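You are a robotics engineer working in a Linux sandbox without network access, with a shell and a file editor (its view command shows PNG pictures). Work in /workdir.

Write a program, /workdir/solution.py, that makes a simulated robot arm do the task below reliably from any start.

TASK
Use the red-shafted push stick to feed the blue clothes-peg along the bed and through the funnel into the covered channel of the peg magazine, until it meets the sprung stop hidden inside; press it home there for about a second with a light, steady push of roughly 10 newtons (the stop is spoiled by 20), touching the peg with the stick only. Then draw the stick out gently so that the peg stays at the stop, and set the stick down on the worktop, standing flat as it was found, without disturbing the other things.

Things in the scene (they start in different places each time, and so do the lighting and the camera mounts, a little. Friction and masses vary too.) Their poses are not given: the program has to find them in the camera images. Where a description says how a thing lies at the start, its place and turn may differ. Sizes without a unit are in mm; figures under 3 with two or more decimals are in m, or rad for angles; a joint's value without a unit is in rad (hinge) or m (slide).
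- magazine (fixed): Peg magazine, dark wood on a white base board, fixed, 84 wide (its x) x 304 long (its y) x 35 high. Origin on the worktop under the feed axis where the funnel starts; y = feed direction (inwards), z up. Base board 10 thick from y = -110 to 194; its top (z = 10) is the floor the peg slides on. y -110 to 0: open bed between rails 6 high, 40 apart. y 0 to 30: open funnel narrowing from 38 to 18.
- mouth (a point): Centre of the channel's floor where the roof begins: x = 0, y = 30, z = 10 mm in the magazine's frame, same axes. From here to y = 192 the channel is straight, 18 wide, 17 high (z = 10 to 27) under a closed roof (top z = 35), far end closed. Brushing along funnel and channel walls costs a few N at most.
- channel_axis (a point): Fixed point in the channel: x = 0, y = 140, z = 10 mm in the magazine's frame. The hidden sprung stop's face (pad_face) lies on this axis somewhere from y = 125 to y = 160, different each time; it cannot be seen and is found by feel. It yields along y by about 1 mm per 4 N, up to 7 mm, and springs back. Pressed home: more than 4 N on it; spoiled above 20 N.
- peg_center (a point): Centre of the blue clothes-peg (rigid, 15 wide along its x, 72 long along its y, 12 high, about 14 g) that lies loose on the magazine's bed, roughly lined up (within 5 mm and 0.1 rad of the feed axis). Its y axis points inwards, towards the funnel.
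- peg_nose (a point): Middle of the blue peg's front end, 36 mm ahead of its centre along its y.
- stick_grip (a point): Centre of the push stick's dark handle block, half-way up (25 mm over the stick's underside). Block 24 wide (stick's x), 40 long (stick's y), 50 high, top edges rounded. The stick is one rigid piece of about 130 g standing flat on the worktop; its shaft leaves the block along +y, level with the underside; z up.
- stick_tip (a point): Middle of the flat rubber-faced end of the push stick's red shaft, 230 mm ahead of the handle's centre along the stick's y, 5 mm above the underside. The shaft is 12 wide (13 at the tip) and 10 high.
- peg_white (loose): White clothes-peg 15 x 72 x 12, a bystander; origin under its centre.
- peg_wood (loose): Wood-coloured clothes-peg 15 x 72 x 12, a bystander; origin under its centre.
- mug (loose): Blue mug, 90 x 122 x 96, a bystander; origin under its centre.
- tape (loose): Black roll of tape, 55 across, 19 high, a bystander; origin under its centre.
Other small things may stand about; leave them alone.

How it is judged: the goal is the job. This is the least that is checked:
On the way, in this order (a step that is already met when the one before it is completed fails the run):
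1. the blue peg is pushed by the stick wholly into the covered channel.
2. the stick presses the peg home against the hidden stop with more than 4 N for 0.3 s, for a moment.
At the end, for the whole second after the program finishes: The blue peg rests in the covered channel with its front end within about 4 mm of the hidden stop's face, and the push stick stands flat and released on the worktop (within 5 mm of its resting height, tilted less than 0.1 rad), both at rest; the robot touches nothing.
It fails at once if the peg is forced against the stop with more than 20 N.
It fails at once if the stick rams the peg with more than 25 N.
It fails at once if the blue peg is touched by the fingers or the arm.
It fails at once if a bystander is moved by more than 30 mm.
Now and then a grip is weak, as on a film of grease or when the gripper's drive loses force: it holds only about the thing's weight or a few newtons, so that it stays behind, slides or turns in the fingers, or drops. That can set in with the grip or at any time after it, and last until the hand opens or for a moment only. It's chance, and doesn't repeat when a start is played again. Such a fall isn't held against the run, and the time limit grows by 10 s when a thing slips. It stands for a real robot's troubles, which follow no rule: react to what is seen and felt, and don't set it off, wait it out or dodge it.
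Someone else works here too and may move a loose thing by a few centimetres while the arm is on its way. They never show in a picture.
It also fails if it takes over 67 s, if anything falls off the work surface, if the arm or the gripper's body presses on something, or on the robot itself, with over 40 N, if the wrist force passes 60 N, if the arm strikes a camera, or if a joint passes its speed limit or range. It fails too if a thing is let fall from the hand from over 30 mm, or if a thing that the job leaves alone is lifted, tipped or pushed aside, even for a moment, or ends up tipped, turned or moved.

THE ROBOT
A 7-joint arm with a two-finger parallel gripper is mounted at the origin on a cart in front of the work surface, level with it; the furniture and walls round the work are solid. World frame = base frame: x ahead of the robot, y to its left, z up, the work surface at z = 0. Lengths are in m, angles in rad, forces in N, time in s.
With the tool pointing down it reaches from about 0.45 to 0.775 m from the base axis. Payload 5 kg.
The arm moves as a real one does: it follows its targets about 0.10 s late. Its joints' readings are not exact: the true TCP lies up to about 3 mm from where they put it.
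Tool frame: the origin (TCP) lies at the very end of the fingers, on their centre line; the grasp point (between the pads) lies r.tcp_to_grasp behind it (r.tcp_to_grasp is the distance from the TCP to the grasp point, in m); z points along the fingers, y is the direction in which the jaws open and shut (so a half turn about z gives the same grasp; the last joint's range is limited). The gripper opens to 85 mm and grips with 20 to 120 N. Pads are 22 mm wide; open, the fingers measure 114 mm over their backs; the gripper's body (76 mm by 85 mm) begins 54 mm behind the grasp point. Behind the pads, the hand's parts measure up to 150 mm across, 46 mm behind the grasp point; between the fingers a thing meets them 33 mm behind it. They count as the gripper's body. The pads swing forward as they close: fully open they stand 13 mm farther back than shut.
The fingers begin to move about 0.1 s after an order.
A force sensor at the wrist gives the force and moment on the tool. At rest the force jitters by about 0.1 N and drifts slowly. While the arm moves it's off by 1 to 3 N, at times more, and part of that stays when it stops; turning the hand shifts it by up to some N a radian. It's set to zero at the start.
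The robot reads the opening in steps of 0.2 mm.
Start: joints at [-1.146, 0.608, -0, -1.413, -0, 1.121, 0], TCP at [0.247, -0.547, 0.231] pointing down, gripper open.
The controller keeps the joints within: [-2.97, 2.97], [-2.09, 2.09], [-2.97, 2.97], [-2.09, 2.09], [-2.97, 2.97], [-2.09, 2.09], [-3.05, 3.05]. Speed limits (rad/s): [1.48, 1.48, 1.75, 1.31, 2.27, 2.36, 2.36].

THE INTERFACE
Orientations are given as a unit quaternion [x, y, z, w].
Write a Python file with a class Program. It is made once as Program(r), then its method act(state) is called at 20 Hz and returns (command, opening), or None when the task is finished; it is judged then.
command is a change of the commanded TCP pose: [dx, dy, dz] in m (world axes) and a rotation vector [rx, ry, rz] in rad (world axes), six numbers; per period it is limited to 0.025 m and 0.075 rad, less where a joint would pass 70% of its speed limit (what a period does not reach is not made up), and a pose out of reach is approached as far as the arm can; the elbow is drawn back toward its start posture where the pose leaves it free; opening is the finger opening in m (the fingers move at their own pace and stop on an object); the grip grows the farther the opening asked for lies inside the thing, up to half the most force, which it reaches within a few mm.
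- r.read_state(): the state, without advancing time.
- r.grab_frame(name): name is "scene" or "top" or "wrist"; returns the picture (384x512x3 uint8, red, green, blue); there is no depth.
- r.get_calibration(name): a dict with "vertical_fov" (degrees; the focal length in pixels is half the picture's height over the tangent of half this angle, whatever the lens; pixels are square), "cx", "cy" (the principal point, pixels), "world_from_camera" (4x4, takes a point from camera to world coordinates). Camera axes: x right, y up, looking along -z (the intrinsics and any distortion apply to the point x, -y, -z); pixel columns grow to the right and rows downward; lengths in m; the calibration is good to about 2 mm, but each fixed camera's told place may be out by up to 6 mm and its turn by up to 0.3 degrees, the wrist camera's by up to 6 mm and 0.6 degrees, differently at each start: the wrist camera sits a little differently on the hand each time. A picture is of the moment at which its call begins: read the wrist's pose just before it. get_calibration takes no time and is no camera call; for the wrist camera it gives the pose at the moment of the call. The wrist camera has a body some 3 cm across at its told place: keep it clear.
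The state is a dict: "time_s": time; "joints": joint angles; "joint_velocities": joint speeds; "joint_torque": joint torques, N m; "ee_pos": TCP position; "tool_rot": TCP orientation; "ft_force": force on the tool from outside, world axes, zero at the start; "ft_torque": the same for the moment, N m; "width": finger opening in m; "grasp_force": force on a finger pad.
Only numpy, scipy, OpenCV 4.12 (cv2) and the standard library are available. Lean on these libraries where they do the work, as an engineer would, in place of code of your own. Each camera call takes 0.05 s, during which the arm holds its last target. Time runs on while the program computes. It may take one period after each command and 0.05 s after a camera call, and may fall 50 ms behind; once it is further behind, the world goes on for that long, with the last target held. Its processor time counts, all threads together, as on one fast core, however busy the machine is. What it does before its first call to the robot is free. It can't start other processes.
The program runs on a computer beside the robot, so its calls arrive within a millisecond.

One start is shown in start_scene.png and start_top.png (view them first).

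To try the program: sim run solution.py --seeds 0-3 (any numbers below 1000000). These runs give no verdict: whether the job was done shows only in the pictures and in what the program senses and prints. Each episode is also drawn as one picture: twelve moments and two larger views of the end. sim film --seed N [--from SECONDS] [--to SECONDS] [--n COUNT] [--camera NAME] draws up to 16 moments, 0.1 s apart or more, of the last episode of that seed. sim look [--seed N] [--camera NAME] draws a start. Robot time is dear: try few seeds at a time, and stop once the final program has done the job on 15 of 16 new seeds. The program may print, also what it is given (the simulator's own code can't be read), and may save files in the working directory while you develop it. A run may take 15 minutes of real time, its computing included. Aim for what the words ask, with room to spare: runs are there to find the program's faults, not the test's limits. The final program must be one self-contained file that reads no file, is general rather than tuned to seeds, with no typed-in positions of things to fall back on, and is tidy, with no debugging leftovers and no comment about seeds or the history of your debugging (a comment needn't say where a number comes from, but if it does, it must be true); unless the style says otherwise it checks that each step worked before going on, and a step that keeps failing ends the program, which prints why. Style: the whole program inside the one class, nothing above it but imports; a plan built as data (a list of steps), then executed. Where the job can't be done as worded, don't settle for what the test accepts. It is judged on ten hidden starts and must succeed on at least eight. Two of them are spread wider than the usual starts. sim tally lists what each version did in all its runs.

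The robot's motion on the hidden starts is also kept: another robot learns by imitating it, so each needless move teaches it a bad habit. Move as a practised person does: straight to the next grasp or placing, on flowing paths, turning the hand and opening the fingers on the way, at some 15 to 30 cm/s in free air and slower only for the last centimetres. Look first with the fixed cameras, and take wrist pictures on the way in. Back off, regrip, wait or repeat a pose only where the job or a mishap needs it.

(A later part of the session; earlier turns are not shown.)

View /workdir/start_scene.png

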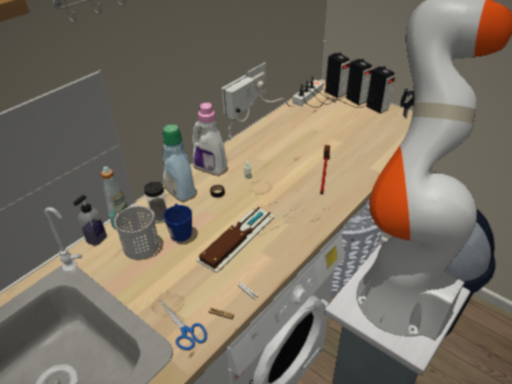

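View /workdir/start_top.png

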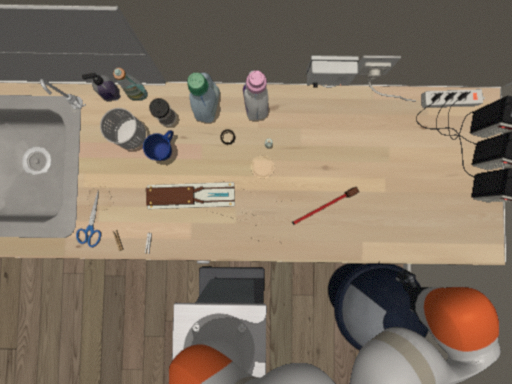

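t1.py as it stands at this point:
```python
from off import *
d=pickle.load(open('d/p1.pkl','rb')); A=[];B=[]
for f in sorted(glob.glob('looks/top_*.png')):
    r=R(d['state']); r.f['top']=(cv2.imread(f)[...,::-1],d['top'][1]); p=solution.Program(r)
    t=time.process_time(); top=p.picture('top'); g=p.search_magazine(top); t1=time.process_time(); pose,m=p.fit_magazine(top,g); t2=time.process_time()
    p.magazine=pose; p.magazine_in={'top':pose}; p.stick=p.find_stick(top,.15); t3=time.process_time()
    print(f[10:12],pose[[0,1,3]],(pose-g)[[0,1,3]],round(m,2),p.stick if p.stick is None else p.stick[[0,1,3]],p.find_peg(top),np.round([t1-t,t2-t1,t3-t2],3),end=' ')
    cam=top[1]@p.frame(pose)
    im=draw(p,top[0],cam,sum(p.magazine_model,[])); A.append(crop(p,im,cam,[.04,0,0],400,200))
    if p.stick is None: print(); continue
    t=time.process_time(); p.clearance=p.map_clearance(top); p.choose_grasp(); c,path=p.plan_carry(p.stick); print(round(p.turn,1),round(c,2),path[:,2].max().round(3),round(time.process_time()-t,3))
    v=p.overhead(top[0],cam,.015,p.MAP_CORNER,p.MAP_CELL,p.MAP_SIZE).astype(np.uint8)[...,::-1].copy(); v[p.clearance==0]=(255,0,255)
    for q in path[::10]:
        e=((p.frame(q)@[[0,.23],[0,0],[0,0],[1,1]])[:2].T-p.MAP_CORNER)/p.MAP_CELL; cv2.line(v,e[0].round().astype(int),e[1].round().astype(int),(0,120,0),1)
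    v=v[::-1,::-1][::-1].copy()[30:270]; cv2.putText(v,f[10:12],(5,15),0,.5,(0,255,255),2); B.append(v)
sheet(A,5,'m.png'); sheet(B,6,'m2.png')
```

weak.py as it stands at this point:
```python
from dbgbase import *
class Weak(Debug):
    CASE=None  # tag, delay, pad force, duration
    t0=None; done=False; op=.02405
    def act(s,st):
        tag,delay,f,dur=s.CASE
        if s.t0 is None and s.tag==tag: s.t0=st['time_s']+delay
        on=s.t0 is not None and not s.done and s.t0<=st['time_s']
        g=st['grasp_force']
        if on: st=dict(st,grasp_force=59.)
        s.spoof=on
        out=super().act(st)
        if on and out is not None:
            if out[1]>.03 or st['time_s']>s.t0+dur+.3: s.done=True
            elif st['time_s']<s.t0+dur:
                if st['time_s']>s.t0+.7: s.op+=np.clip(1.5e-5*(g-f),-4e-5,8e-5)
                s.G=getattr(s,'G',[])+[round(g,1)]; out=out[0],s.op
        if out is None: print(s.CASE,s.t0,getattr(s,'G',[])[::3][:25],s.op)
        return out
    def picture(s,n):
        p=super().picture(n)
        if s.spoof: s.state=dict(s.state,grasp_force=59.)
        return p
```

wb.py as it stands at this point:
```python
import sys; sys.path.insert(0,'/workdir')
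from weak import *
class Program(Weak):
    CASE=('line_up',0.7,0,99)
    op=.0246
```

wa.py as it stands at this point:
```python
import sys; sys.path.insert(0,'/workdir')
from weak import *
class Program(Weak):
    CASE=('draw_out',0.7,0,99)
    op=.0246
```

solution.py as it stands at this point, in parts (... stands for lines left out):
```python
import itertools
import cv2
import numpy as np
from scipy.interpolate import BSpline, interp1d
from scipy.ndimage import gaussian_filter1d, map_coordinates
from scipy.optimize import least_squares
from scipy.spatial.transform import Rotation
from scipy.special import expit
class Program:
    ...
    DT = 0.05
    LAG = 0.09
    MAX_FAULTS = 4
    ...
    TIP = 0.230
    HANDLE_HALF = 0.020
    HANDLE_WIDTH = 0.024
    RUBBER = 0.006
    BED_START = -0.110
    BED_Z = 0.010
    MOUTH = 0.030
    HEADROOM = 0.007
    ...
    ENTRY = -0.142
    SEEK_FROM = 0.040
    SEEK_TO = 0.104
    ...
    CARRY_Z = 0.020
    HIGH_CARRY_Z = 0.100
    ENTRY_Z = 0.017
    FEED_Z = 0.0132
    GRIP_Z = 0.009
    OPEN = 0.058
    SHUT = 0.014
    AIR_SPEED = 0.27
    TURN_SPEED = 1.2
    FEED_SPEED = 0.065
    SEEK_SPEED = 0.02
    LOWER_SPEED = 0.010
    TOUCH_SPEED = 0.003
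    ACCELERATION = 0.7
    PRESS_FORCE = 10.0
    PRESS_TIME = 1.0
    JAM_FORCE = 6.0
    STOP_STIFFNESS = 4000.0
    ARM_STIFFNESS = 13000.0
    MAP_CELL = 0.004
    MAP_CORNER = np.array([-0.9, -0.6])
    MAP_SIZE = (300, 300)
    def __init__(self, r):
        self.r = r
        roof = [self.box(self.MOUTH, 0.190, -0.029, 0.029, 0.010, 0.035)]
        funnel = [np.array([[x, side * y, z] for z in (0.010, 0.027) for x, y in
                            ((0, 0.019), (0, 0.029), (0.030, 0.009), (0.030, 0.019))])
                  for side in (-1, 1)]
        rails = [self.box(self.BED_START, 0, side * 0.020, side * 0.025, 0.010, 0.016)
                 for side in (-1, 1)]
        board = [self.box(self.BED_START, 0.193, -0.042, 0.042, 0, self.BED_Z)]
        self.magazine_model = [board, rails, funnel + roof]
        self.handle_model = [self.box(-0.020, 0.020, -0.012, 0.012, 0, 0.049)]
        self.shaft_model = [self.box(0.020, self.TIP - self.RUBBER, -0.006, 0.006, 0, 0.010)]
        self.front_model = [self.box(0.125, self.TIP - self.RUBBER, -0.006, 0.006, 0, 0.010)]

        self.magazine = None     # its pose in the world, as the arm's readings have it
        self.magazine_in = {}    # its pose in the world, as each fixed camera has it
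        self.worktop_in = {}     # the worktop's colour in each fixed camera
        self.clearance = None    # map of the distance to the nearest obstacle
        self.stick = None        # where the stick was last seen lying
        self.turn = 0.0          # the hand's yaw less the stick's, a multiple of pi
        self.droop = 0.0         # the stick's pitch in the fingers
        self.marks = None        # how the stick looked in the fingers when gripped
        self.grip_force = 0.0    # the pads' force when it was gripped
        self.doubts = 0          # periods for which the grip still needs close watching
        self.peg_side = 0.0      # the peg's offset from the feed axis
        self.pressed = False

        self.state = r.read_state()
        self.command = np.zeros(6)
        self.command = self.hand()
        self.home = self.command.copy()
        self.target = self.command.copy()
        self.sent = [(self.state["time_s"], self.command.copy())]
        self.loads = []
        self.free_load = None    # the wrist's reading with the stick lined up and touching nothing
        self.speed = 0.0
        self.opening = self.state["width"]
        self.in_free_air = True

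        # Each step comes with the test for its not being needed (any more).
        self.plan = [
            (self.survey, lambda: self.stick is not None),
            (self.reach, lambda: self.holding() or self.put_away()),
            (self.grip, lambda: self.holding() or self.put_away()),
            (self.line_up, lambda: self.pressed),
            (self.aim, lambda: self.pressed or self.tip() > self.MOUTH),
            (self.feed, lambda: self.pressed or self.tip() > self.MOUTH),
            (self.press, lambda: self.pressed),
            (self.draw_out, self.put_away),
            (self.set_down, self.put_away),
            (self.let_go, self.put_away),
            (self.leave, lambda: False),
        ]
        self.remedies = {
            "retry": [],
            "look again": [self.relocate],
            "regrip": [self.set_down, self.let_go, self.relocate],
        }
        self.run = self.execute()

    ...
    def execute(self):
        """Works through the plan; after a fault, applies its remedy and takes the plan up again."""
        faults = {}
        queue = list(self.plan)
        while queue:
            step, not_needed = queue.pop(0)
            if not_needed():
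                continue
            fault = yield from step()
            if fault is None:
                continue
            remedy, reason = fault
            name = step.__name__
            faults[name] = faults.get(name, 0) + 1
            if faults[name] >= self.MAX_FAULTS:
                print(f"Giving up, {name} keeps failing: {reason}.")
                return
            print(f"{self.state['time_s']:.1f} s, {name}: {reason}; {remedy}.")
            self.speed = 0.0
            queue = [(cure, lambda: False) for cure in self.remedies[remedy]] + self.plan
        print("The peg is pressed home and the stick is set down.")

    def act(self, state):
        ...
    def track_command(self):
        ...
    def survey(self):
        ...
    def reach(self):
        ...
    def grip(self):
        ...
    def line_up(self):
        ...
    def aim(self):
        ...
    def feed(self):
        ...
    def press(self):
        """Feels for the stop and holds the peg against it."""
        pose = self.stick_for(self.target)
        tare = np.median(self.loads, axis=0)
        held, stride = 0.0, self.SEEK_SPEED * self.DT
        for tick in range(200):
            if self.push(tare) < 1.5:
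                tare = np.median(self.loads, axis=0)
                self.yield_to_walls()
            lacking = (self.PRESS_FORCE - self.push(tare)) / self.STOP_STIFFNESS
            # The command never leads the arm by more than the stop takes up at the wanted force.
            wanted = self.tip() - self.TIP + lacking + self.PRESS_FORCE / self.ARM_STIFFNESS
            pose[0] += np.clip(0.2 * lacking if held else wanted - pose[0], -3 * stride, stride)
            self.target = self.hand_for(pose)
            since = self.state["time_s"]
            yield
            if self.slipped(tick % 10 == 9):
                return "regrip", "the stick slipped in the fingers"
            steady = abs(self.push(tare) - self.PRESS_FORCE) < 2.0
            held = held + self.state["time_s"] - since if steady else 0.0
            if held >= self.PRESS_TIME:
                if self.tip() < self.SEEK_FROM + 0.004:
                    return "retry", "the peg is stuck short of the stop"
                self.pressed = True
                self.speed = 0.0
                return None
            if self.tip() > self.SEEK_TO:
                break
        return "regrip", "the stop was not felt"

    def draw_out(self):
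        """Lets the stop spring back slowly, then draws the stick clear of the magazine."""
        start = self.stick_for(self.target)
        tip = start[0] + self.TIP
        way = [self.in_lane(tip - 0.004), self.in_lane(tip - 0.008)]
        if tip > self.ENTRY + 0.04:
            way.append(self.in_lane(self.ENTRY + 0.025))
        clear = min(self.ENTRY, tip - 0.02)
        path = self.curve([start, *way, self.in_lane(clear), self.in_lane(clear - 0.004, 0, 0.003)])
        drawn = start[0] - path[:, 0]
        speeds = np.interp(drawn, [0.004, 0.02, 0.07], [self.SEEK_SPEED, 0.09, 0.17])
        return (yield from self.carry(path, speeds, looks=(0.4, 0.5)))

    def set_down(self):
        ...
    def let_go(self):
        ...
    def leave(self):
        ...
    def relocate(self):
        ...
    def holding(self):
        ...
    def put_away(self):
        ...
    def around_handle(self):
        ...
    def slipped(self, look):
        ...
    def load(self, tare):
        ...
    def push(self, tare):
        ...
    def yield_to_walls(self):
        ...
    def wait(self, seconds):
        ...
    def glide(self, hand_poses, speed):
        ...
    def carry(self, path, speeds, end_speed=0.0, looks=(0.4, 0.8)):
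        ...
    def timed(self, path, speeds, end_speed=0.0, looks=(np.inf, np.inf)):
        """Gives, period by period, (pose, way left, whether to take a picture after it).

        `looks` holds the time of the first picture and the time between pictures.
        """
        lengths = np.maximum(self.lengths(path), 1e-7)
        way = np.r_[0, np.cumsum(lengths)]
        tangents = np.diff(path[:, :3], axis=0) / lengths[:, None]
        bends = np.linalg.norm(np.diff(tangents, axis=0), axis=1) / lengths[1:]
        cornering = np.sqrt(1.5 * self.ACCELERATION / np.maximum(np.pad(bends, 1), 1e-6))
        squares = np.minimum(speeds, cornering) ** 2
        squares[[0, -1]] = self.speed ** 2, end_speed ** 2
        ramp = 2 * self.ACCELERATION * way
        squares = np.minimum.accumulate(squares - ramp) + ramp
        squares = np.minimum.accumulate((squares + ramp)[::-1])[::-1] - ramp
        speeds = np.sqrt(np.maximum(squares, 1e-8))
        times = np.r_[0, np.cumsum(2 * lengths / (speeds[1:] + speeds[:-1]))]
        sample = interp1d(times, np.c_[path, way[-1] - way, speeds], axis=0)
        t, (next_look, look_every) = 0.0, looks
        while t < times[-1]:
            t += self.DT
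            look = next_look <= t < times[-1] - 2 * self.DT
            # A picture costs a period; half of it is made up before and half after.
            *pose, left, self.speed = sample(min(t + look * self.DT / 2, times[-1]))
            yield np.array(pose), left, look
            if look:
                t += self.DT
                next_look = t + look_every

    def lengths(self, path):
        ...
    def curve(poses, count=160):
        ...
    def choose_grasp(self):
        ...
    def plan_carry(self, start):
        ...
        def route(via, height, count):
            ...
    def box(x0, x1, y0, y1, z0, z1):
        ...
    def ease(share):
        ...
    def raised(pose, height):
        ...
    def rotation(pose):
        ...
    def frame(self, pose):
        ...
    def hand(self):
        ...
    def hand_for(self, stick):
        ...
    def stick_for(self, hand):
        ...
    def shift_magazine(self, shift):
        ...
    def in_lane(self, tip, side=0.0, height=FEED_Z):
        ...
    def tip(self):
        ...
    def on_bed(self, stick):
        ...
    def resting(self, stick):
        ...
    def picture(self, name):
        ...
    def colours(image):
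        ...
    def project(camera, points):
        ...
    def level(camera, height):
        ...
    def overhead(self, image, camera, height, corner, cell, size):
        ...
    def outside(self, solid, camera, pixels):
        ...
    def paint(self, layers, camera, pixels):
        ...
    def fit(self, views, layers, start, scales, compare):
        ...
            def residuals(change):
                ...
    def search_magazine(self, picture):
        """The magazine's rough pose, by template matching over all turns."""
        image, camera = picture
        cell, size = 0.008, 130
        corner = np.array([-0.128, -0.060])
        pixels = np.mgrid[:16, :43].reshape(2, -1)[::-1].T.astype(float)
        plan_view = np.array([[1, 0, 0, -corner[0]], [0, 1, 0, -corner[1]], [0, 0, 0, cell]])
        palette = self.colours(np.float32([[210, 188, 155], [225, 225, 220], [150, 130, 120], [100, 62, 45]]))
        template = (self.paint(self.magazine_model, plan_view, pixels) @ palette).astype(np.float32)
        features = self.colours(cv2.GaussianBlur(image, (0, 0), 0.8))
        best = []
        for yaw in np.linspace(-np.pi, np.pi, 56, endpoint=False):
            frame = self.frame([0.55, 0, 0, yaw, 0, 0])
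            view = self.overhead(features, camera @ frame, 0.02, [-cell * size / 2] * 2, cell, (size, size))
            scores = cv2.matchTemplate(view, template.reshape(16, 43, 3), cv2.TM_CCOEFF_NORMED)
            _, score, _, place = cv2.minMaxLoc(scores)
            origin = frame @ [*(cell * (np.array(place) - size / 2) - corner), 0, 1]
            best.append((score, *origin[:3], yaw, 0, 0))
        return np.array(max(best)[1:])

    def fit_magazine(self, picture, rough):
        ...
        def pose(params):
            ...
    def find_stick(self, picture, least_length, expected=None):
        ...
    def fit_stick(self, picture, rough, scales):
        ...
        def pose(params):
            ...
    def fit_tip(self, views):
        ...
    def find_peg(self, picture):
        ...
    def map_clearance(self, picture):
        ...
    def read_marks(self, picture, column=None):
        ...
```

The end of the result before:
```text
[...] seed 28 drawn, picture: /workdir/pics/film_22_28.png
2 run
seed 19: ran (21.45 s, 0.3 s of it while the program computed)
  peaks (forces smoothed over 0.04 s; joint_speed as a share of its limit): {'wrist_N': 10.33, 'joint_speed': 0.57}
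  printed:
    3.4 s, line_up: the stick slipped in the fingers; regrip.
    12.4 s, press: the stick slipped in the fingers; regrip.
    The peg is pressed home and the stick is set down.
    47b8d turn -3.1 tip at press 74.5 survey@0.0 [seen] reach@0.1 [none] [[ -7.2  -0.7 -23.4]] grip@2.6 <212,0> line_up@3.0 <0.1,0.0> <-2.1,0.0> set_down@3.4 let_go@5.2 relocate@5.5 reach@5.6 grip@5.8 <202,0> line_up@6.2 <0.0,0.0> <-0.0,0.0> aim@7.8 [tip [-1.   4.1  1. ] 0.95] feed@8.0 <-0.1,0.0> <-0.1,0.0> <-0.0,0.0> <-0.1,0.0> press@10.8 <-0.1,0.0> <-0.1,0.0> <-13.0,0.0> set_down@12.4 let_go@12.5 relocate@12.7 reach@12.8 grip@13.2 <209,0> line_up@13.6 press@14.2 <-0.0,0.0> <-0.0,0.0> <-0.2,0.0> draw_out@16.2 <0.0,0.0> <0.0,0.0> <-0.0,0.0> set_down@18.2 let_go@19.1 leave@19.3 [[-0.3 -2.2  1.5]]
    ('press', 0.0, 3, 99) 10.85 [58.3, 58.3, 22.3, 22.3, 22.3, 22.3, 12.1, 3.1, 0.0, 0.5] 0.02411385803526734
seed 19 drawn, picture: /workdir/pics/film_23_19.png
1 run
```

```bash
cd /workdir; python3 - <<'E'
s=open('solution.py').read()
def rep(a,b,n=1):
    global s
    assert s.count(a)==n,(a,s.count(a)); s=s.replace(a,b)
rep("""            (self.draw_out, self.put_away),
""","""            (self.ease_off, lambda: self.pressed),
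            (self.draw_out, self.put_away),
""")
rep("""                self.pressed = True
                self.speed = 0.0
""","""                self.speed = 0.0
""")
rep('''    def draw_out(self):
        """Lets the stop spring back slowly, then draws the stick clear of the magazine."""
''','''    def ease_off(self):
        """Lets the stop spring back slowly; a slip under load could have flicked the peg off it."""
        start = self.stick_for(self.target)
        path = self.curve([start, self.in_lane(start[0] + self.TIP - 0.0065)])
        if (yield from self.carry(path, self.SEEK_SPEED, self.SEEK_SPEED)) or self.slipped(True):
            return "regrip", "the stick slipped in the fingers"
        self.pressed = True

    def draw_out(self):
        """Draws the stick clear of the magazine and brings it down to just above the worktop."""
''')
rep("[0.004, 0.02, 0.07], [self.SEEK_SPEED, 0.09, 0.17]","[0, 0.015, 0.06], [0.04, 0.09, 0.17]")
rep("""        while t < times[-1]:
            t += self.DT
""","""        while t < times[-1]:
            behind = np.linalg.norm(self.target[:3] - self.state["ee_pos"]) > 0.2 * self.speed + 0.015
            t += self.DT / 3 if behind else self.DT
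""")
rep("cell, size = 0.008, 130","cell, size = 0.008, 146")
open('solution.py','w').write(s)
E
OMP_NUM_THREADS=1 python3 t1.py | python3 -c "
import sys,re
for l in sys.stdin: print(re.findall(r'\] (0\.\d+) ',l)[0],end=' ')"; echo
mk(){ printf "import sys; sys.path.insert(0,'/workdir')\nfrom weak import *\nclass Program(Weak):\n    CASE=$2\n$3" > $1.py; }
mk wa "('press',1.2,0,99)" "    op=.0243\n    def plan_carry(s,a):\n        c=s.clearance; s.CARRY_Z=.1; return super().plan_carry(a)\n"; mk wb "('ease_off',-0.01,0,0.1)" "    op=.0246\n"; sim run wa.py --seeds 34 | cut -c1-1200; sim run wb.py --seeds 15 | cut -c1-1200; cat solution.py
```

View /workdir/pics/film_22_13.png

```text
0.93 0.94 0.93 0.94 0.94 0.93 0.93 0.92 0.93 0.93 0.89 0.92 0.94 0.94 0.94 0.89 0.94 0.95 0.93 0.95 0.95 0.93 0.96 0.94 0.93 0.94 0.94 0.95 0.94 0.93 0.94 0.94 0.91 0.94 0.94 0.93 
seed 34: ran (21.31 s, 0.21 s of it while the program computed)
  peaks (forces smoothed over 0.04 s; joint_speed as a share of its limit): {'wrist_N': 9.97, 'joint_speed': 0.68}
  printed:
    11.6 s, press: the stick slipped in the fingers; regrip.
    The peg is pressed home and the stick is set down.
    20eca turn 0.0 tip at press 53.0 survey@0.0 [seen] reach@0.1 [[10.8 -4.3 -7.1]] [[ 0.2 -0.1 -4. ]] grip@3.1 <212,35> line_up@3.5 <-0.1,0.1> <0.0,-0.2> <-0.2,-0.1> <-0.5,-0.4> aim@7.0 [tip [-3.6  6.7  0.7] 0.94] feed@7.1 <-0.5,-0.2> <-0.5,-0.2> <-0.5,-0.1> <-0.5,-0.1> press@10.0 <-0.5,-0.2> <-0.5,-0.2> <14.1,-1.0> set_down@11.6 let_go@12.9 relocate@13.1 reach@13.3 grip@13.6 <210,35> line_up@14.0 <-0.0,0.1> press@14.6 <0.1,0.0> <0.2,0.3> <0.2,0.3> ease_off@16.3 <-0.0,0.1> draw_out@16.7 <-0.0,0.1> <-0.0,0.1> set_down@18.3 let_go@19.0 leave@19.2 [[1.6 1.5 0.3]]
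    ('press', 1.2, 0, 99) 11.258299999999998 [58.8, 0.1, 0.0, 0.0, 0.0, 0.0, 0.0, 0.0, 0.0, 0.0, 0.0] 0.02430681525107939
seed 34 drawn, picture: /workdir/pics/film_24_34.png
1 run
seed 15: ran (19.45 s, 0.2 s of it while the program computed)
  peaks (forces smoothed over 0.04 s; joint_speed as a share of its limit): {'wrist_N': 14.36, 'joint_speed': 0.6}
  printed:
    10.7 s, ease_off: the stick slipped in the fingers; regrip.
    The peg is pressed home and the stick is set down.
    cdf9c turn -3.1 tip at press 56.1 survey@0.0 [seen] reach@0.1 [none] [[  2.3  -6.2 -17.7]] grip@3.3 <205,0> line_up@3.7 <-0.1,0.0> <-0.3,0.0> aim@5.2 [tip [-2.2  8.6 -0.8] 0.94] feed@5.3 <-0.2,0.0> <-0.2,0.0> <-0.2,0.0> <-0.2,0.0> press@8.2 <-0.1,0.0> <-0.2,0.0> <-0.3,0.0> ease_off@10.3 <-7.1,0.0> set_down@10.7 let_go@10.8 relocate@11.0 reach@11.2 grip@11.4 <206,0> line_up@11.8 <-0.1,0.0> press@12.5 <-0.1,0.0> <-0.2,0.0> <-0.2,0.0> ease_off@14.2 <-0.1,0.0> draw_out@14.6 <-0.1,0.0> <-0.1,0.0> set_down@16.2 let_go@17.1 leave@17.3 [[ 0.9 -4.4  9.7]]
    ('ease_off', -0.01, 0, 0.1) 10.34 [59.8] 0.0246
seed 15 drawn, picture: /workdir/pics/film_25_15.png
1 run
import itertools

import cv2
import numpy as np
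from scipy.interpolate import BSpline, interp1d
from scipy.ndimage import gaussian_filter1d, map_coordinates
from scipy.optimize import least_squares
from scipy.spatial.transform import Rotation
from scipy.special import expit


class Program:
    """Feeds the blue peg into the magazine with the push stick and presses it home.

    A pose is [x, y, z, yaw, pitch, roll]. The magazine's and the stick's frames have x along
    their length, y to the left and z up; the stick's origin lies under its handle. Stick poses
    are given in the magazine's frame, hand poses in the world.

    A step is a generator that yields once per period and returns None or (remedy, reason).
    """

    DT = 0.05
    LAG = 0.09
    MAX_FAULTS = 4

    # The things, in m.
    TIP = 0.230
    HANDLE_HALF = 0.020
    HANDLE_WIDTH = 0.024
    RUBBER = 0.006
    BED_START = -0.110
    BED_Z = 0.010
    MOUTH = 0.030
    HEADROOM = 0.007

    # Where the stick's tip goes along the feed axis.
    ENTRY = -0.142
    SEEK_FROM = 0.040
    SEEK_TO = 0.104

    # Heights of the stick's underside, and of the TCP above that.
    CARRY_Z = 0.020
    HIGH_CARRY_Z = 0.100
    ENTRY_Z = 0.017
    FEED_Z = 0.0132
    GRIP_Z = 0.009

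    OPEN = 0.058
    SHUT = 0.014

    AIR_SPEED = 0.27
    TURN_SPEED = 1.2
    FEED_SPEED = 0.065
    SEEK_SPEED = 0.02
    LOWER_SPEED = 0.010
    TOUCH_SPEED = 0.003
    ACCELERATION = 0.7

    PRESS_FORCE = 10.0
    PRESS_TIME = 1.0
    JAM_FORCE = 6.0
    STOP_STIFFNESS = 4000.0
    ARM_STIFFNESS = 13000.0

    MAP_CELL = 0.004
    MAP_CORNER = np.array([-0.9, -0.6])
    MAP_SIZE = (300, 300)

    def __init__(self, r):
        self.r = r
        roof = [self.box(self.MOUTH, 0.190, -0.029, 0.029, 0.010, 0.035)]
        funnel = [np.array([[x, side * y, z] for z in (0.010, 0.027) for x, y in
                            ((0, 0.019), (0, 0.029), (0.030, 0.009), (0.030, 0.019))])
                  for side in (-1, 1)]
        rails = [self.box(self.BED_START, 0, side * 0.020, side * 0.025, 0.010, 0.016)
                 for side in (-1, 1)]
        board = [self.box(self.BED_START, 0.193, -0.042, 0.042, 0, self.BED_Z)]
        self.magazine_model = [board, rails, funnel + roof]
        self.handle_model = [self.box(-0.020, 0.020, -0.012, 0.012, 0, 0.049)]
        self.shaft_model = [self.box(0.020, self.TIP - self.RUBBER, -0.006, 0.006, 0, 0.010)]
        self.front_model = [self.box(0.125, self.TIP - self.RUBBER, -0.006, 0.006, 0, 0.010)]

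        self.magazine = None     # its pose in the world, as the arm's readings have it
        self.magazine_in = {}    # its pose in the world, as each fixed camera has it
        self.worktop_in = {}     # the worktop's colour in each fixed camera
        self.clearance = None    # map of the distance to the nearest obstacle
        self.stick = None        # where the stick was last seen lying
        self.turn = 0.0          # the hand's yaw less the stick's, a multiple of pi
        self.droop = 0.0         # the stick's pitch in the fingers
        self.marks = None        # how the stick looked in the fingers when gripped
        self.grip_force = 0.0    # the pads' force when it was gripped
        self.doubts = 0          # periods for which the grip still needs close watching
        self.peg_side = 0.0      # the peg's offset from the feed axis
        self.pressed = False

        self.state = r.read_state()
        self.command = np.zeros(6)
        self.command = self.hand()
        self.home = self.command.copy()
        self.target = self.command.copy()
        self.sent = [(self.state["time_s"], self.command.copy())]
        self.loads = []
        self.free_load = None    # the wrist's reading with the stick lined up and touching nothing
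        self.speed = 0.0
        self.opening = self.state["width"]
        self.in_free_air = True

        # Each step comes with the test for its not being needed (any more).
        self.plan = [
            (self.survey, lambda: self.stick is not None),
            (self.reach, lambda: self.holding() or self.put_away()),
            (self.grip, lambda: self.holding() or self.put_away()),
            (self.line_up, lambda: self.pressed),
            (self.aim, lambda: self.pressed or self.tip() > self.MOUTH),
            (self.feed, lambda: self.pressed or self.tip() > self.MOUTH),
            (self.press, lambda: self.pressed),
            (self.ease_off, lambda: self.pressed),
            (self.draw_out, self.put_away),
            (self.set_down, self.put_away),
            (self.let_go, self.put_away),
            (self.leave, lambda: False),
        ]
        self.remedies = {
            "retry": [],
            "look again": [self.relocate],
            "regrip": [self.set_down, self.let_go, self.relocate],
        }
        self.run = self.execute()

    # ------------------------------------------------------------------ execution

    def execute(self):
        """Works through the plan; after a fault, applies its remedy and takes the plan up again."""
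        faults = {}
        queue = list(self.plan)
        while queue:
            step, not_needed = queue.pop(0)
            if not_needed():
                continue
            fault = yield from step()
            if fault is None:
                continue
            remedy, reason = fault
            name = step.__name__
            faults[name] = faults.get(name, 0) + 1
            if faults[name] >= self.MAX_FAULTS:
                print(f"Giving up, {name} keeps failing: {reason}.")
                return
            print(f"{self.state['time_s']:.1f} s, {name}: {reason}; {remedy}.")
            self.speed = 0.0
            queue = [(cure, lambda: False) for cure in self.remedies[remedy]] + self.plan
        print("The peg is pressed home and the stick is set down.")

    def act(self, state):
        self.state = state
        self.loads = self.loads[-8:] + [np.r_[state["ft_force"], state["ft_torque"]]]
        if self.in_free_air:
            self.track_command()
        try:
            next(self.run)
        except StopIteration:
            return None
        change = self.target - self.command
        change /= max(1.0, np.linalg.norm(change[:3]) / 0.024, np.linalg.norm(change[3:]) / 0.074)
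        before, self.command = self.command, self.command + change
        now = self.r.read_state()["time_s"]
        self.sent = self.sent[-10:] + [(now + 1e-4, before), (now + self.DT, self.command)]
        turn = self.rotation(self.command) * self.rotation(before).inv()
        return np.r_[change[:3], turn.as_rotvec()], self.opening

    def track_command(self):
        """The controller drops what it cannot reach in a period: bring our record into line."""
        times, poses = (np.array(column) for column in zip(*self.sent))
        then = self.state["time_s"] - self.LAG
        expected = np.array([np.interp(then, times, axis) for axis in poses.T])
        drift = 0.25 * (self.hand() - expected)
        self.command = self.command + drift
        self.sent = list(zip(times, poses + drift))

    # ------------------------------------------------------------------ steps

    def survey(self):
        """Finds the magazine, the stick and the obstacles with the fixed cameras."""
        top, scene = self.picture("top"), self.picture("scene")
        pose, match = self.fit_magazine(top, self.search_magazine(top))
        pose_in_scene, scene_match = self.fit_magazine(scene, pose)
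        if min(match, scene_match) < 0.4:
            return "retry", "the magazine is not to be seen"
        self.magazine = pose.copy()
        self.magazine_in = {"top": pose, "scene": pose_in_scene}
        for name, (image, camera) in (("top", top), ("scene", scene)):
            patch = self.overhead(image, camera @ self.frame(pose), 0, [-0.3, -0.1], 0.01, (18, 20))
            self.worktop_in[name] = np.median(patch, axis=(0, 1))
        self.stick = self.find_stick(top, 0.15)
        if self.stick is None:
            return "retry", "the stick is not to be seen"
        self.clearance = self.map_clearance(top)
        yield from ()

    def reach(self):
        """Goes for the handle, correcting the aim from wrist pictures on the way in."""
        self.opening = self.OPEN
        self.in_free_air = True
        self.droop = 0.0
        if self.around_handle():
            yield from self.glide([self.target, self.hand_for(self.stick)], 0.08)
            return None
        if not self.choose_grasp():
            return "look again", "the wrist cannot turn to the stick"
        goal = self.hand_for(self.stick)
        corner = np.clip(self.target[2] - goal[2] - 0.025, 0.075, 0.13)
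        path = self.curve([self.target, self.raised(goal, corner), self.raised(goal, 0.02), goal])
        for mark in (0.15, 0.092, 0.006):
            speeds = np.interp(path[:, 2] - goal[2], [0.01, 0.09, 0.15], [0.08, 0.16, self.AIR_SPEED])
            for self.target, left, _ in self.timed(path, speeds):
                yield
                if left < mark:
                    break
            if left < 0.006:
                return None
            sighting = self.find_stick(self.picture("wrist"), 0.03, self.stick)
            if sighting is not None:
                self.stick = sighting
            elif mark < 0.1:
                return "look again", "the stick is not under the hand"
            # The rest of the way bends over to the handle before the fingers get down to it.
            way = np.r_[np.cumsum(self.lengths(path)[::-1])[::-1], 0]
            rest = way < left - 0.001
            bend = self.ease((left - way[rest]) / max(left - 0.05, 0.025))
            path = np.vstack([self.target, path[rest] + np.outer(bend, self.hand_for(self.stick) - path[-1])])

    def grip(self):
        self.opening = self.SHUT
        self.in_free_air = False
        self.target = self.hand_for(self.stick)
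        for _ in range(16):
            yield
            if self.state["grasp_force"] > 40:
                break
        yield
        if not self.holding():
            return "regrip", "the fingers did not close on the handle"
        if self.state["grasp_force"] < 15:
            return "regrip", "the grip feels weak"
        self.grip_force, self.doubts = self.state["grasp_force"], 0
        self.marks = self.read_marks(self.picture("wrist"))
        self.speed = 0.0

    def line_up(self):
        """Brings the stick onto the feed axis, level, with its tip short of the peg."""
        start = self.stick_for(self.target)
        if self.on_bed(start) and abs(start[1]) < 0.015:
            tip = self.tip()
            back = tip - 0.006 if tip > self.SEEK_FROM else min(tip - 0.02, -0.025)
            path = self.curve([start, self.in_lane(tip - 0.003), self.in_lane(back)])
            return (yield from self.carry(path, self.SEEK_SPEED if tip > self.SEEK_FROM else 0.08))
        path = self.plan_carry(start)[1]
        self.in_free_air = True
        return (yield from self.carry(path, self.AIR_SPEED, end_speed=0.05))

    def aim(self):
        """Measures the tip and the peg against the magazine with both fixed cameras."""
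        self.in_free_air = False
        for _ in range(2):
            pose = self.stick_for(self.target)
            views = {}
            for name in ("top", "scene"):
                views[name] = self.picture(name), self.stick_for(self.hand())
                if name == "top" and self.speed > 0:
                    pose[0] += 1.5 * self.speed * self.DT
                    self.target = self.hand_for(pose)
                    yield
            offset, match = self.fit_tip(views)
            off_level = abs(offset[2]) > 0.005
            if match < 0.4 or np.abs(offset).max() > 0.03 or self.slipped(off_level):
                return "regrip", "the stick's tip is not where it should be"
            self.shift_magazine(-offset[:2])
            # For the first millimetres of height the arm's readings are better than the cameras.
            self.droop -= (offset[2] - np.clip(0.6 * offset[2], -0.0015, 0.0015)) / self.TIP
            peg_side = self.find_peg(views["top"][0])
            if peg_side is None and self.tip() < -0.06:
                return "retry", "the peg is not on the bed"
            self.peg_side = peg_side or 0.0
            if not off_level:
                return None
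            self.speed = 0.0
            start = self.stick_for(self.target)
            level = self.in_lane(start[0] + self.TIP, start[1], start[2])
            yield from self.glide([self.target, self.hand_for(level)], 0.06)
            yield from self.wait(0.15)
        return "regrip", "the stick's tip will not stay level"

    def feed(self):
        """Meets the peg squarely and pushes it through the funnel into the channel."""
< truncated lines 314-684 >
...ians(calibration["vertical_fov"]) / 2)
        lens = np.array([[focal, 0, -calibration["cx"]], [0, -focal, -calibration["cy"]], [0, 0, -1]])
        return image.astype(np.float32), lens @ np.linalg.inv(calibration["world_from_camera"])[:3]

    @staticmethod
    def colours(image):
        """Red over green and green over blue, which shadows hardly change, and a little brightness."""
        logs = np.log(image + np.float32(8))
        return logs @ np.array([[1, 0, 0], [-1, 1, 0.15], [0, -1, 0]], np.float32)

    @staticmethod
    def project(camera, points):
        scaled = points @ camera[:, :3].T + camera[:, 3]
        return scaled[..., :2] / scaled[..., 2:]

    @staticmethod
    def level(camera, height):
        """The homography from a level plane to the image."""
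        return np.c_[camera[:, :2], camera[:, 2] * height + camera[:, 3]]

    def overhead(self, image, camera, height, corner, cell, size):
        """The image resampled on a level grid: columns along x, rows along y."""
        grid = np.array([[cell, 0, corner[0]], [0, cell, corner[1]], [0, 0, 1]])
        return cv2.warpPerspective(image, self.level(camera, height) @ grid, size,
                                   flags=cv2.INTER_LINEAR | cv2.WARP_INVERSE_MAP,
                                   borderMode=cv2.BORDER_REPLICATE)

    def outside(self, solid, camera, pixels):
        """How far the pixels lie outside the outline of a convex solid."""
        outline = cv2.convexHull(self.project(camera, solid).astype(np.float32))[:, 0]
        edges = np.roll(outline, -1, axis=0) - outline
        normals = edges[:, ::-1] * [1, -1] / (np.linalg.norm(edges, axis=1, keepdims=True) + 1e-9)
        return (normals @ pixels.T - (normals * outline).sum(axis=1)[:, None]).max(axis=0)

    def paint(self, layers, camera, pixels):
        """The share of each pixel taken by the background and by each layer, back to front."""
        shares = np.ones((len(pixels), 1))
        for layer in layers:
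            distance = np.min([self.outside(solid, camera, pixels) for solid in layer], axis=0)
            cover = expit(-distance / 0.55)[:, None]
            shares = np.c_[shares * (1 - cover), cover]
        return shares

    def fit(self, views, layers, start, scales, compare):
        """Moves a model of plainly coloured solids until it looks like the images, coarse to fine.

        A view is (image, usable pixels, function from the parameters to the projection); model
        and image are compared in the features that `compare` makes of their colours.
        Returns the parameters and the share of the features' variance that the model explains.
        """
        params = np.array(start, float)
        for scale in scales:
            shrink = np.array([[1, 0, (1 - scale) / 2], [0, 1, (1 - scale) / 2], [0, 0, scale]])
            samples = []
            for image, usable, camera in views:
                small, clean = (cv2.resize(layer, None, fx=1 / scale, fy=1 / scale,
                                           interpolation=cv2.INTER_AREA)
                                for layer in (image, usable.astype(np.float32)))
                near = np.zeros(clean.shape, np.uint8)
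                for solid in itertools.chain(*layers):
                    corners = self.project(shrink @ camera(params), solid).round().astype(np.int32)
                    cv2.fillConvexPoly(near, cv2.convexHull(corners), 1)
                rows, columns = np.nonzero(cv2.dilate(near, np.ones((9, 9))) & (clean > 0.7))
                if len(rows) < 20:
                    return params, 0.0
                values = cv2.GaussianBlur(small, (0, 0), 0.6)[rows, columns].reshape(len(rows), -1)
                features = compare(values)
                spread = np.sqrt(features.var(axis=0).mean()) + 1e-6
                samples.append((np.c_[columns, rows].astype(float), values, features, spread, camera))

            def residuals(change):
                parts = []
                for pixels, values, features, spread, camera in samples:
                    shares = self.paint(layers, shrink @ camera(params + change), pixels)
                    gram = shares.T @ shares + 1e-3 * np.eye(shares.shape[1])
                    palette = np.maximum(np.linalg.solve(gram, shares.T @ values), 0)
                    parts.append((features - compare(shares @ palette)).ravel() / spread)
                return np.concatenate(parts)

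            # The solver works in mm and mrad about a point off zero, which sets its step sizes.
            result = least_squares(lambda x: residuals((x - 10) / 1000), np.full(len(params), 10.0),
                                   diff_step=0.01, loss="soft_l1", f_scale=0.5, ftol=1e-3, max_nfev=8)
            params = params + (result.x - 10) / 1000
        return params, 1 - np.mean(result.fun ** 2)

    def search_magazine(self, picture):
        """The magazine's rough pose, by template matching over all turns."""
        image, camera = picture
        cell, size = 0.008, 146
        corner = np.array([-0.128, -0.060])
        pixels = np.mgrid[:16, :43].reshape(2, -1)[::-1].T.astype(float)
        plan_view = np.array([[1, 0, 0, -corner[0]], [0, 1, 0, -corner[1]], [0, 0, 0, cell]])
        palette = self.colours(np.float32([[210, 188, 155], [225, 225, 220], [150, 130, 120], [100, 62, 45]]))
        template = (self.paint(self.magazine_model, plan_view, pixels) @ palette).astype(np.float32)
        features = self.colours(cv2.GaussianBlur(image, (0, 0), 0.8))
        best = []
        for yaw in np.linspace(-np.pi, np.pi, 56, endpoint=False):
            frame = self.frame([0.55, 0, 0, yaw, 0, 0])
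            view = self.overhead(features, camera @ frame, 0.02, [-cell * size / 2] * 2, cell, (size, size))
            scores = cv2.matchTemplate(view, template.reshape(16, 43, 3), cv2.TM_CCOEFF_NORMED)
            _, score, _, place = cv2.minMaxLoc(scores)
            origin = frame @ [*(cell * (np.array(place) - size / 2) - corner), 0, 1]
            best.append((score, *origin[:3], yaw, 0, 0))
        return np.array(max(best)[1:])

    def fit_magazine(self, picture, rough):
        image, camera = picture
        not_peg = cv2.erode((image[..., 0] > 0.85 * image[..., 1]).astype(np.uint8), np.ones((3, 3)))

        def pose(params):
            return np.array([params[0], params[1], 0, params[2], 0, 0])

        view = image, not_peg, lambda params: camera @ self.frame(pose(params))
        params, match = self.fit([view], self.magazine_model, rough[[0, 1, 3]], (3, 1), self.colours)
        return pose(params), match

    def find_stick(self, picture, least_length, expected=None):
        """The lying stick's pose, or None; at least the given length of its shaft must show."""
        image, camera = picture
        camera = camera @ self.frame(self.magazine)
        features = self.colours(cv2.blur(image, (2, 2)))
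        features -= np.median(features[::8, ::8], axis=(0, 1))
        red = (features[..., 0] - features[..., 1] > 0.45) & (features[..., 0] > 0.4)
        _, labels, stats, _ = cv2.connectedComponentsWithStats(red.astype(np.uint8))
        to_plane = np.linalg.inv(self.level(camera, 0.008))
        shafts = []
        for label in np.nonzero(stats[1:, cv2.CC_STAT_AREA] > 40)[0] + 1:
            pixels = cv2.findNonZero((labels == label).astype(np.uint8)).astype(float) - 0.5
            points = cv2.perspectiveTransform(pixels, to_plane)[:, 0]
            centre = points.mean(axis=0)
            variances, axes = np.linalg.eigh(np.cov(points.T))
            width, length = np.sqrt(12 * np.abs(variances))
            if least_length < length < 0.25 and width < 0.025:
                shafts.append((length, centre, axes[:, 1], (points - centre) @ axes[:, 1]))
        if not shafts:
            return None if expected is None else self.fit_stick(picture, expected, (16, 8, 3))
        _, centre, axis, along = max(shafts, key=lambda shaft: shaft[0])
        guesses = []
        for sign in (1, -1):
            yaw = np.arctan2(*(sign * axis)[::-1])
            handle = centre + sign * axis * ((sign * along).min() - self.HANDLE_HALF)
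            pose = np.array([*handle, 0, yaw, 0, 0])
            spots = self.project(camera @ self.frame(pose), self.box(-0.01, 0.005, -0.004, 0.004, 0.02, 0.03))
            brown = map_coordinates(features[..., 0] - features[..., 2], spots.T[::-1], order=0).mean()
            if expected is not None:
                pose[3] += 2 * np.pi * np.round((expected[3] - yaw) / (2 * np.pi))
                brown -= 10 * (abs(pose[3] - expected[3]) > np.pi / 2)
            guesses.append((brown, tuple(pose)))
        brown, pose = max(guesses)
        if brown < 0.08:
            return None
        pixels_across = np.ptp(self.project(camera @ self.frame(pose), self.handle_model[0]), axis=0).min()
        return self.fit_stick(picture, np.array(pose), (8, 3) if pixels_across > 25 else (1,))

    def fit_stick(self, picture, rough, scales):
        """Refines a rough pose of the lying stick; None if the picture does not bear it out."""
        image, camera = picture
        camera = camera @ self.frame(self.magazine)
        red, _, blue = cv2.split(cv2.blur(image, (3, 3)))
        fingers = (red < 1.1 * blue + 1) & (red < 100)
        rough = self.resting(rough)
        seen_from = camera @ self.frame(rough)
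        from_ahead = np.linalg.solve(seen_from[:, :3], -seen_from[:, 3])[0] > self.HANDLE_HALF
        layers = [self.handle_model, self.shaft_model][::1 if from_ahead else -1]

        def pose(params):
            return rough + [params[0], params[1], 0, 10 * params[2], 0, 0]

        view = image, ~fingers, lambda params: camera @ self.frame(pose(params))
        params, match = self.fit([view], layers, np.zeros(3), scales, self.colours)
        found = pose(params)
        if self.on_bed(found) and abs(found[1]) < 0.01 and abs(found[3]) < 0.06:
            # The feed axis is known better than the wrist camera can tell.
            found[[1, 3]] = 0
        return self.resting(found) if match > 0.55 else None

    def fit_tip(self, views):
        """How far the shaft's front part lies from where the arm's readings put it."""
        prepared = []
        for name, ((image, camera), pose) in views.items():
            camera = camera @ self.frame(self.magazine_in[name])
            # Along this colour axis the worktop, the board and their shadows all come to zero.
            axis = np.cross(self.worktop_in[name], np.ones(3))
            redness = np.maximum(image @ (axis / -axis[1]).astype(np.float32), 0)
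            ahead = np.ones(redness.shape, np.uint8)
            behind = self.box(0.0, 0.145, -0.04, 0.04, 0.004, 0.006)
            outline = self.project(camera @ self.frame(pose), behind).round().astype(np.int32)
            cv2.fillConvexPoly(ahead, cv2.convexHull(outline), 0)
            prepared.append((redness, ahead, lambda offset, camera=camera, pose=pose:
                             camera @ self.frame(pose + np.r_[offset, 0, 0, 0])))
        return self.fit(prepared, [self.front_model], np.zeros(3), (3, 1), np.asarray)

    def find_peg(self, picture):
        """The blue peg's offset from the feed axis, or None if it shows on neither bed nor funnel."""
        image, camera = picture
        corner, cell = (self.BED_START, -0.018), 0.001
        bed = self.overhead(self.colours(image), camera @ self.frame(self.magazine_in["top"]),
                            0.02, corner, cell, (138, 37))
        blueness = np.median(bed[..., 0]) - bed[..., 0]
        rows, _ = np.nonzero(blueness > max(0.15, 0.4 * blueness.max()))
        return corner[1] + cell * rows.mean() if len(rows) > 80 else None

    def map_clearance(self, picture):
        """Distance from each spot of the worktop to the nearest thing on it or behind it."""
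        image, camera = picture
        view = self.overhead(self.colours(cv2.GaussianBlur(image, (0, 0), 0.8)),
                             camera @ self.frame(self.magazine), 0.015,
                             self.MAP_CORNER, self.MAP_CELL, self.MAP_SIZE)
        ends = self.frame(self.stick) @ [[0, self.TIP], [0, 0], [0, 0], [1, 1]]
        handle, tip = ((ends[:2].T - self.MAP_CORNER) / self.MAP_CELL).round().astype(int)
        around, own = np.zeros((2, *view.shape[:2]), np.uint8)
        cv2.line(around, handle, tip, 1, 50)
        cv2.line(own, handle, tip, 1, 8)
        cv2.circle(own, handle, 10, 1, -1)
        odd = view - np.median(view[around > own], axis=0)
        dark = cv2.morphologyEx(odd[..., 2], cv2.MORPH_BLACKHAT, np.ones((9, 9))) > 0.04
        _, labels = cv2.connectedComponents(dark.astype(np.uint8))
        dark &= ~np.isin(labels, labels[own > 0])  # the stick's shadow
        things = dark | (odd[..., 0] + odd[..., 1] < -0.16) | (np.abs(odd[..., 0] - 0.07) > 0.18)
        things = cv2.morphologyEx((things & (own == 0)).astype(np.uint8), cv2.MORPH_OPEN, np.ones((2, 2)))
        # What shows on the robot's side of the worktop lies below it.
        rows, columns = np.indices(things.shape)
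        spots = np.dstack([columns, rows]) * self.MAP_CELL + self.MAP_CORNER
        ahead = spots @ self.frame(self.magazine)[0, :2] + self.magazine[0]
        _, labels = cv2.connectedComponents(things)
        things[np.isin(labels, labels[ahead < 0.25]) & (ahead < 0.4)] = 0
        return cv2.distanceTransform(1 - things, cv2.DIST_L2, 5) * self.MAP_CELL

    def read_marks(self, picture, column=None):
        """In a wrist picture of the held stick: (row of the handle's edge, shaft's width, column)."""
        image, camera = picture
        side = np.cos(self.turn)
        camera = camera @ self.frame(self.hand())
        edge = [self.HANDLE_HALF, 0, (0.010 if side > 0 else 0.0) - self.GRIP_Z]
        expected = self.project(camera, np.array(edge)).round().astype(int)
        if column is None:
            face = self.colours(cv2.blur(image, (5, 5))[expected[1] + 25])[:, 0]
            face = gaussian_filter1d(np.minimum(face, 0.5), 15)
            column = expected[0] - 30 + face[expected[0] - 30:expected[0] + 30].argmax()
        strip = image[:, column - 16:column + 8].mean(axis=1)
        tint = gaussian_filter1d(self.colours(strip)[:, 0], 1.5, order=1)
        darkening = -gaussian_filter1d(np.log(strip[:, 0] + 8), 1.5, order=1)
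        strength = np.maximum(-side * tint, 0) * np.maximum(darkening, 0)
        rows = np.arange(expected[1] - 70, expected[1] + 70)
        rows = rows[strength[rows].argmax()] + np.arange(-2, 3)
        row = np.average(rows, weights=strength[rows] + 1e-12)
        if side < 0:
            return row, 0.0, column
        band = image[5:65, column - 60:column + 60]
        redness = self.colours(band) @ [1, -1, 0]
        level = (np.percentile(redness, 85, axis=1) + np.percentile(redness, 30, axis=1)) / 2
        return row, (redness > level[:, None]).sum(axis=1).mean(), column
```

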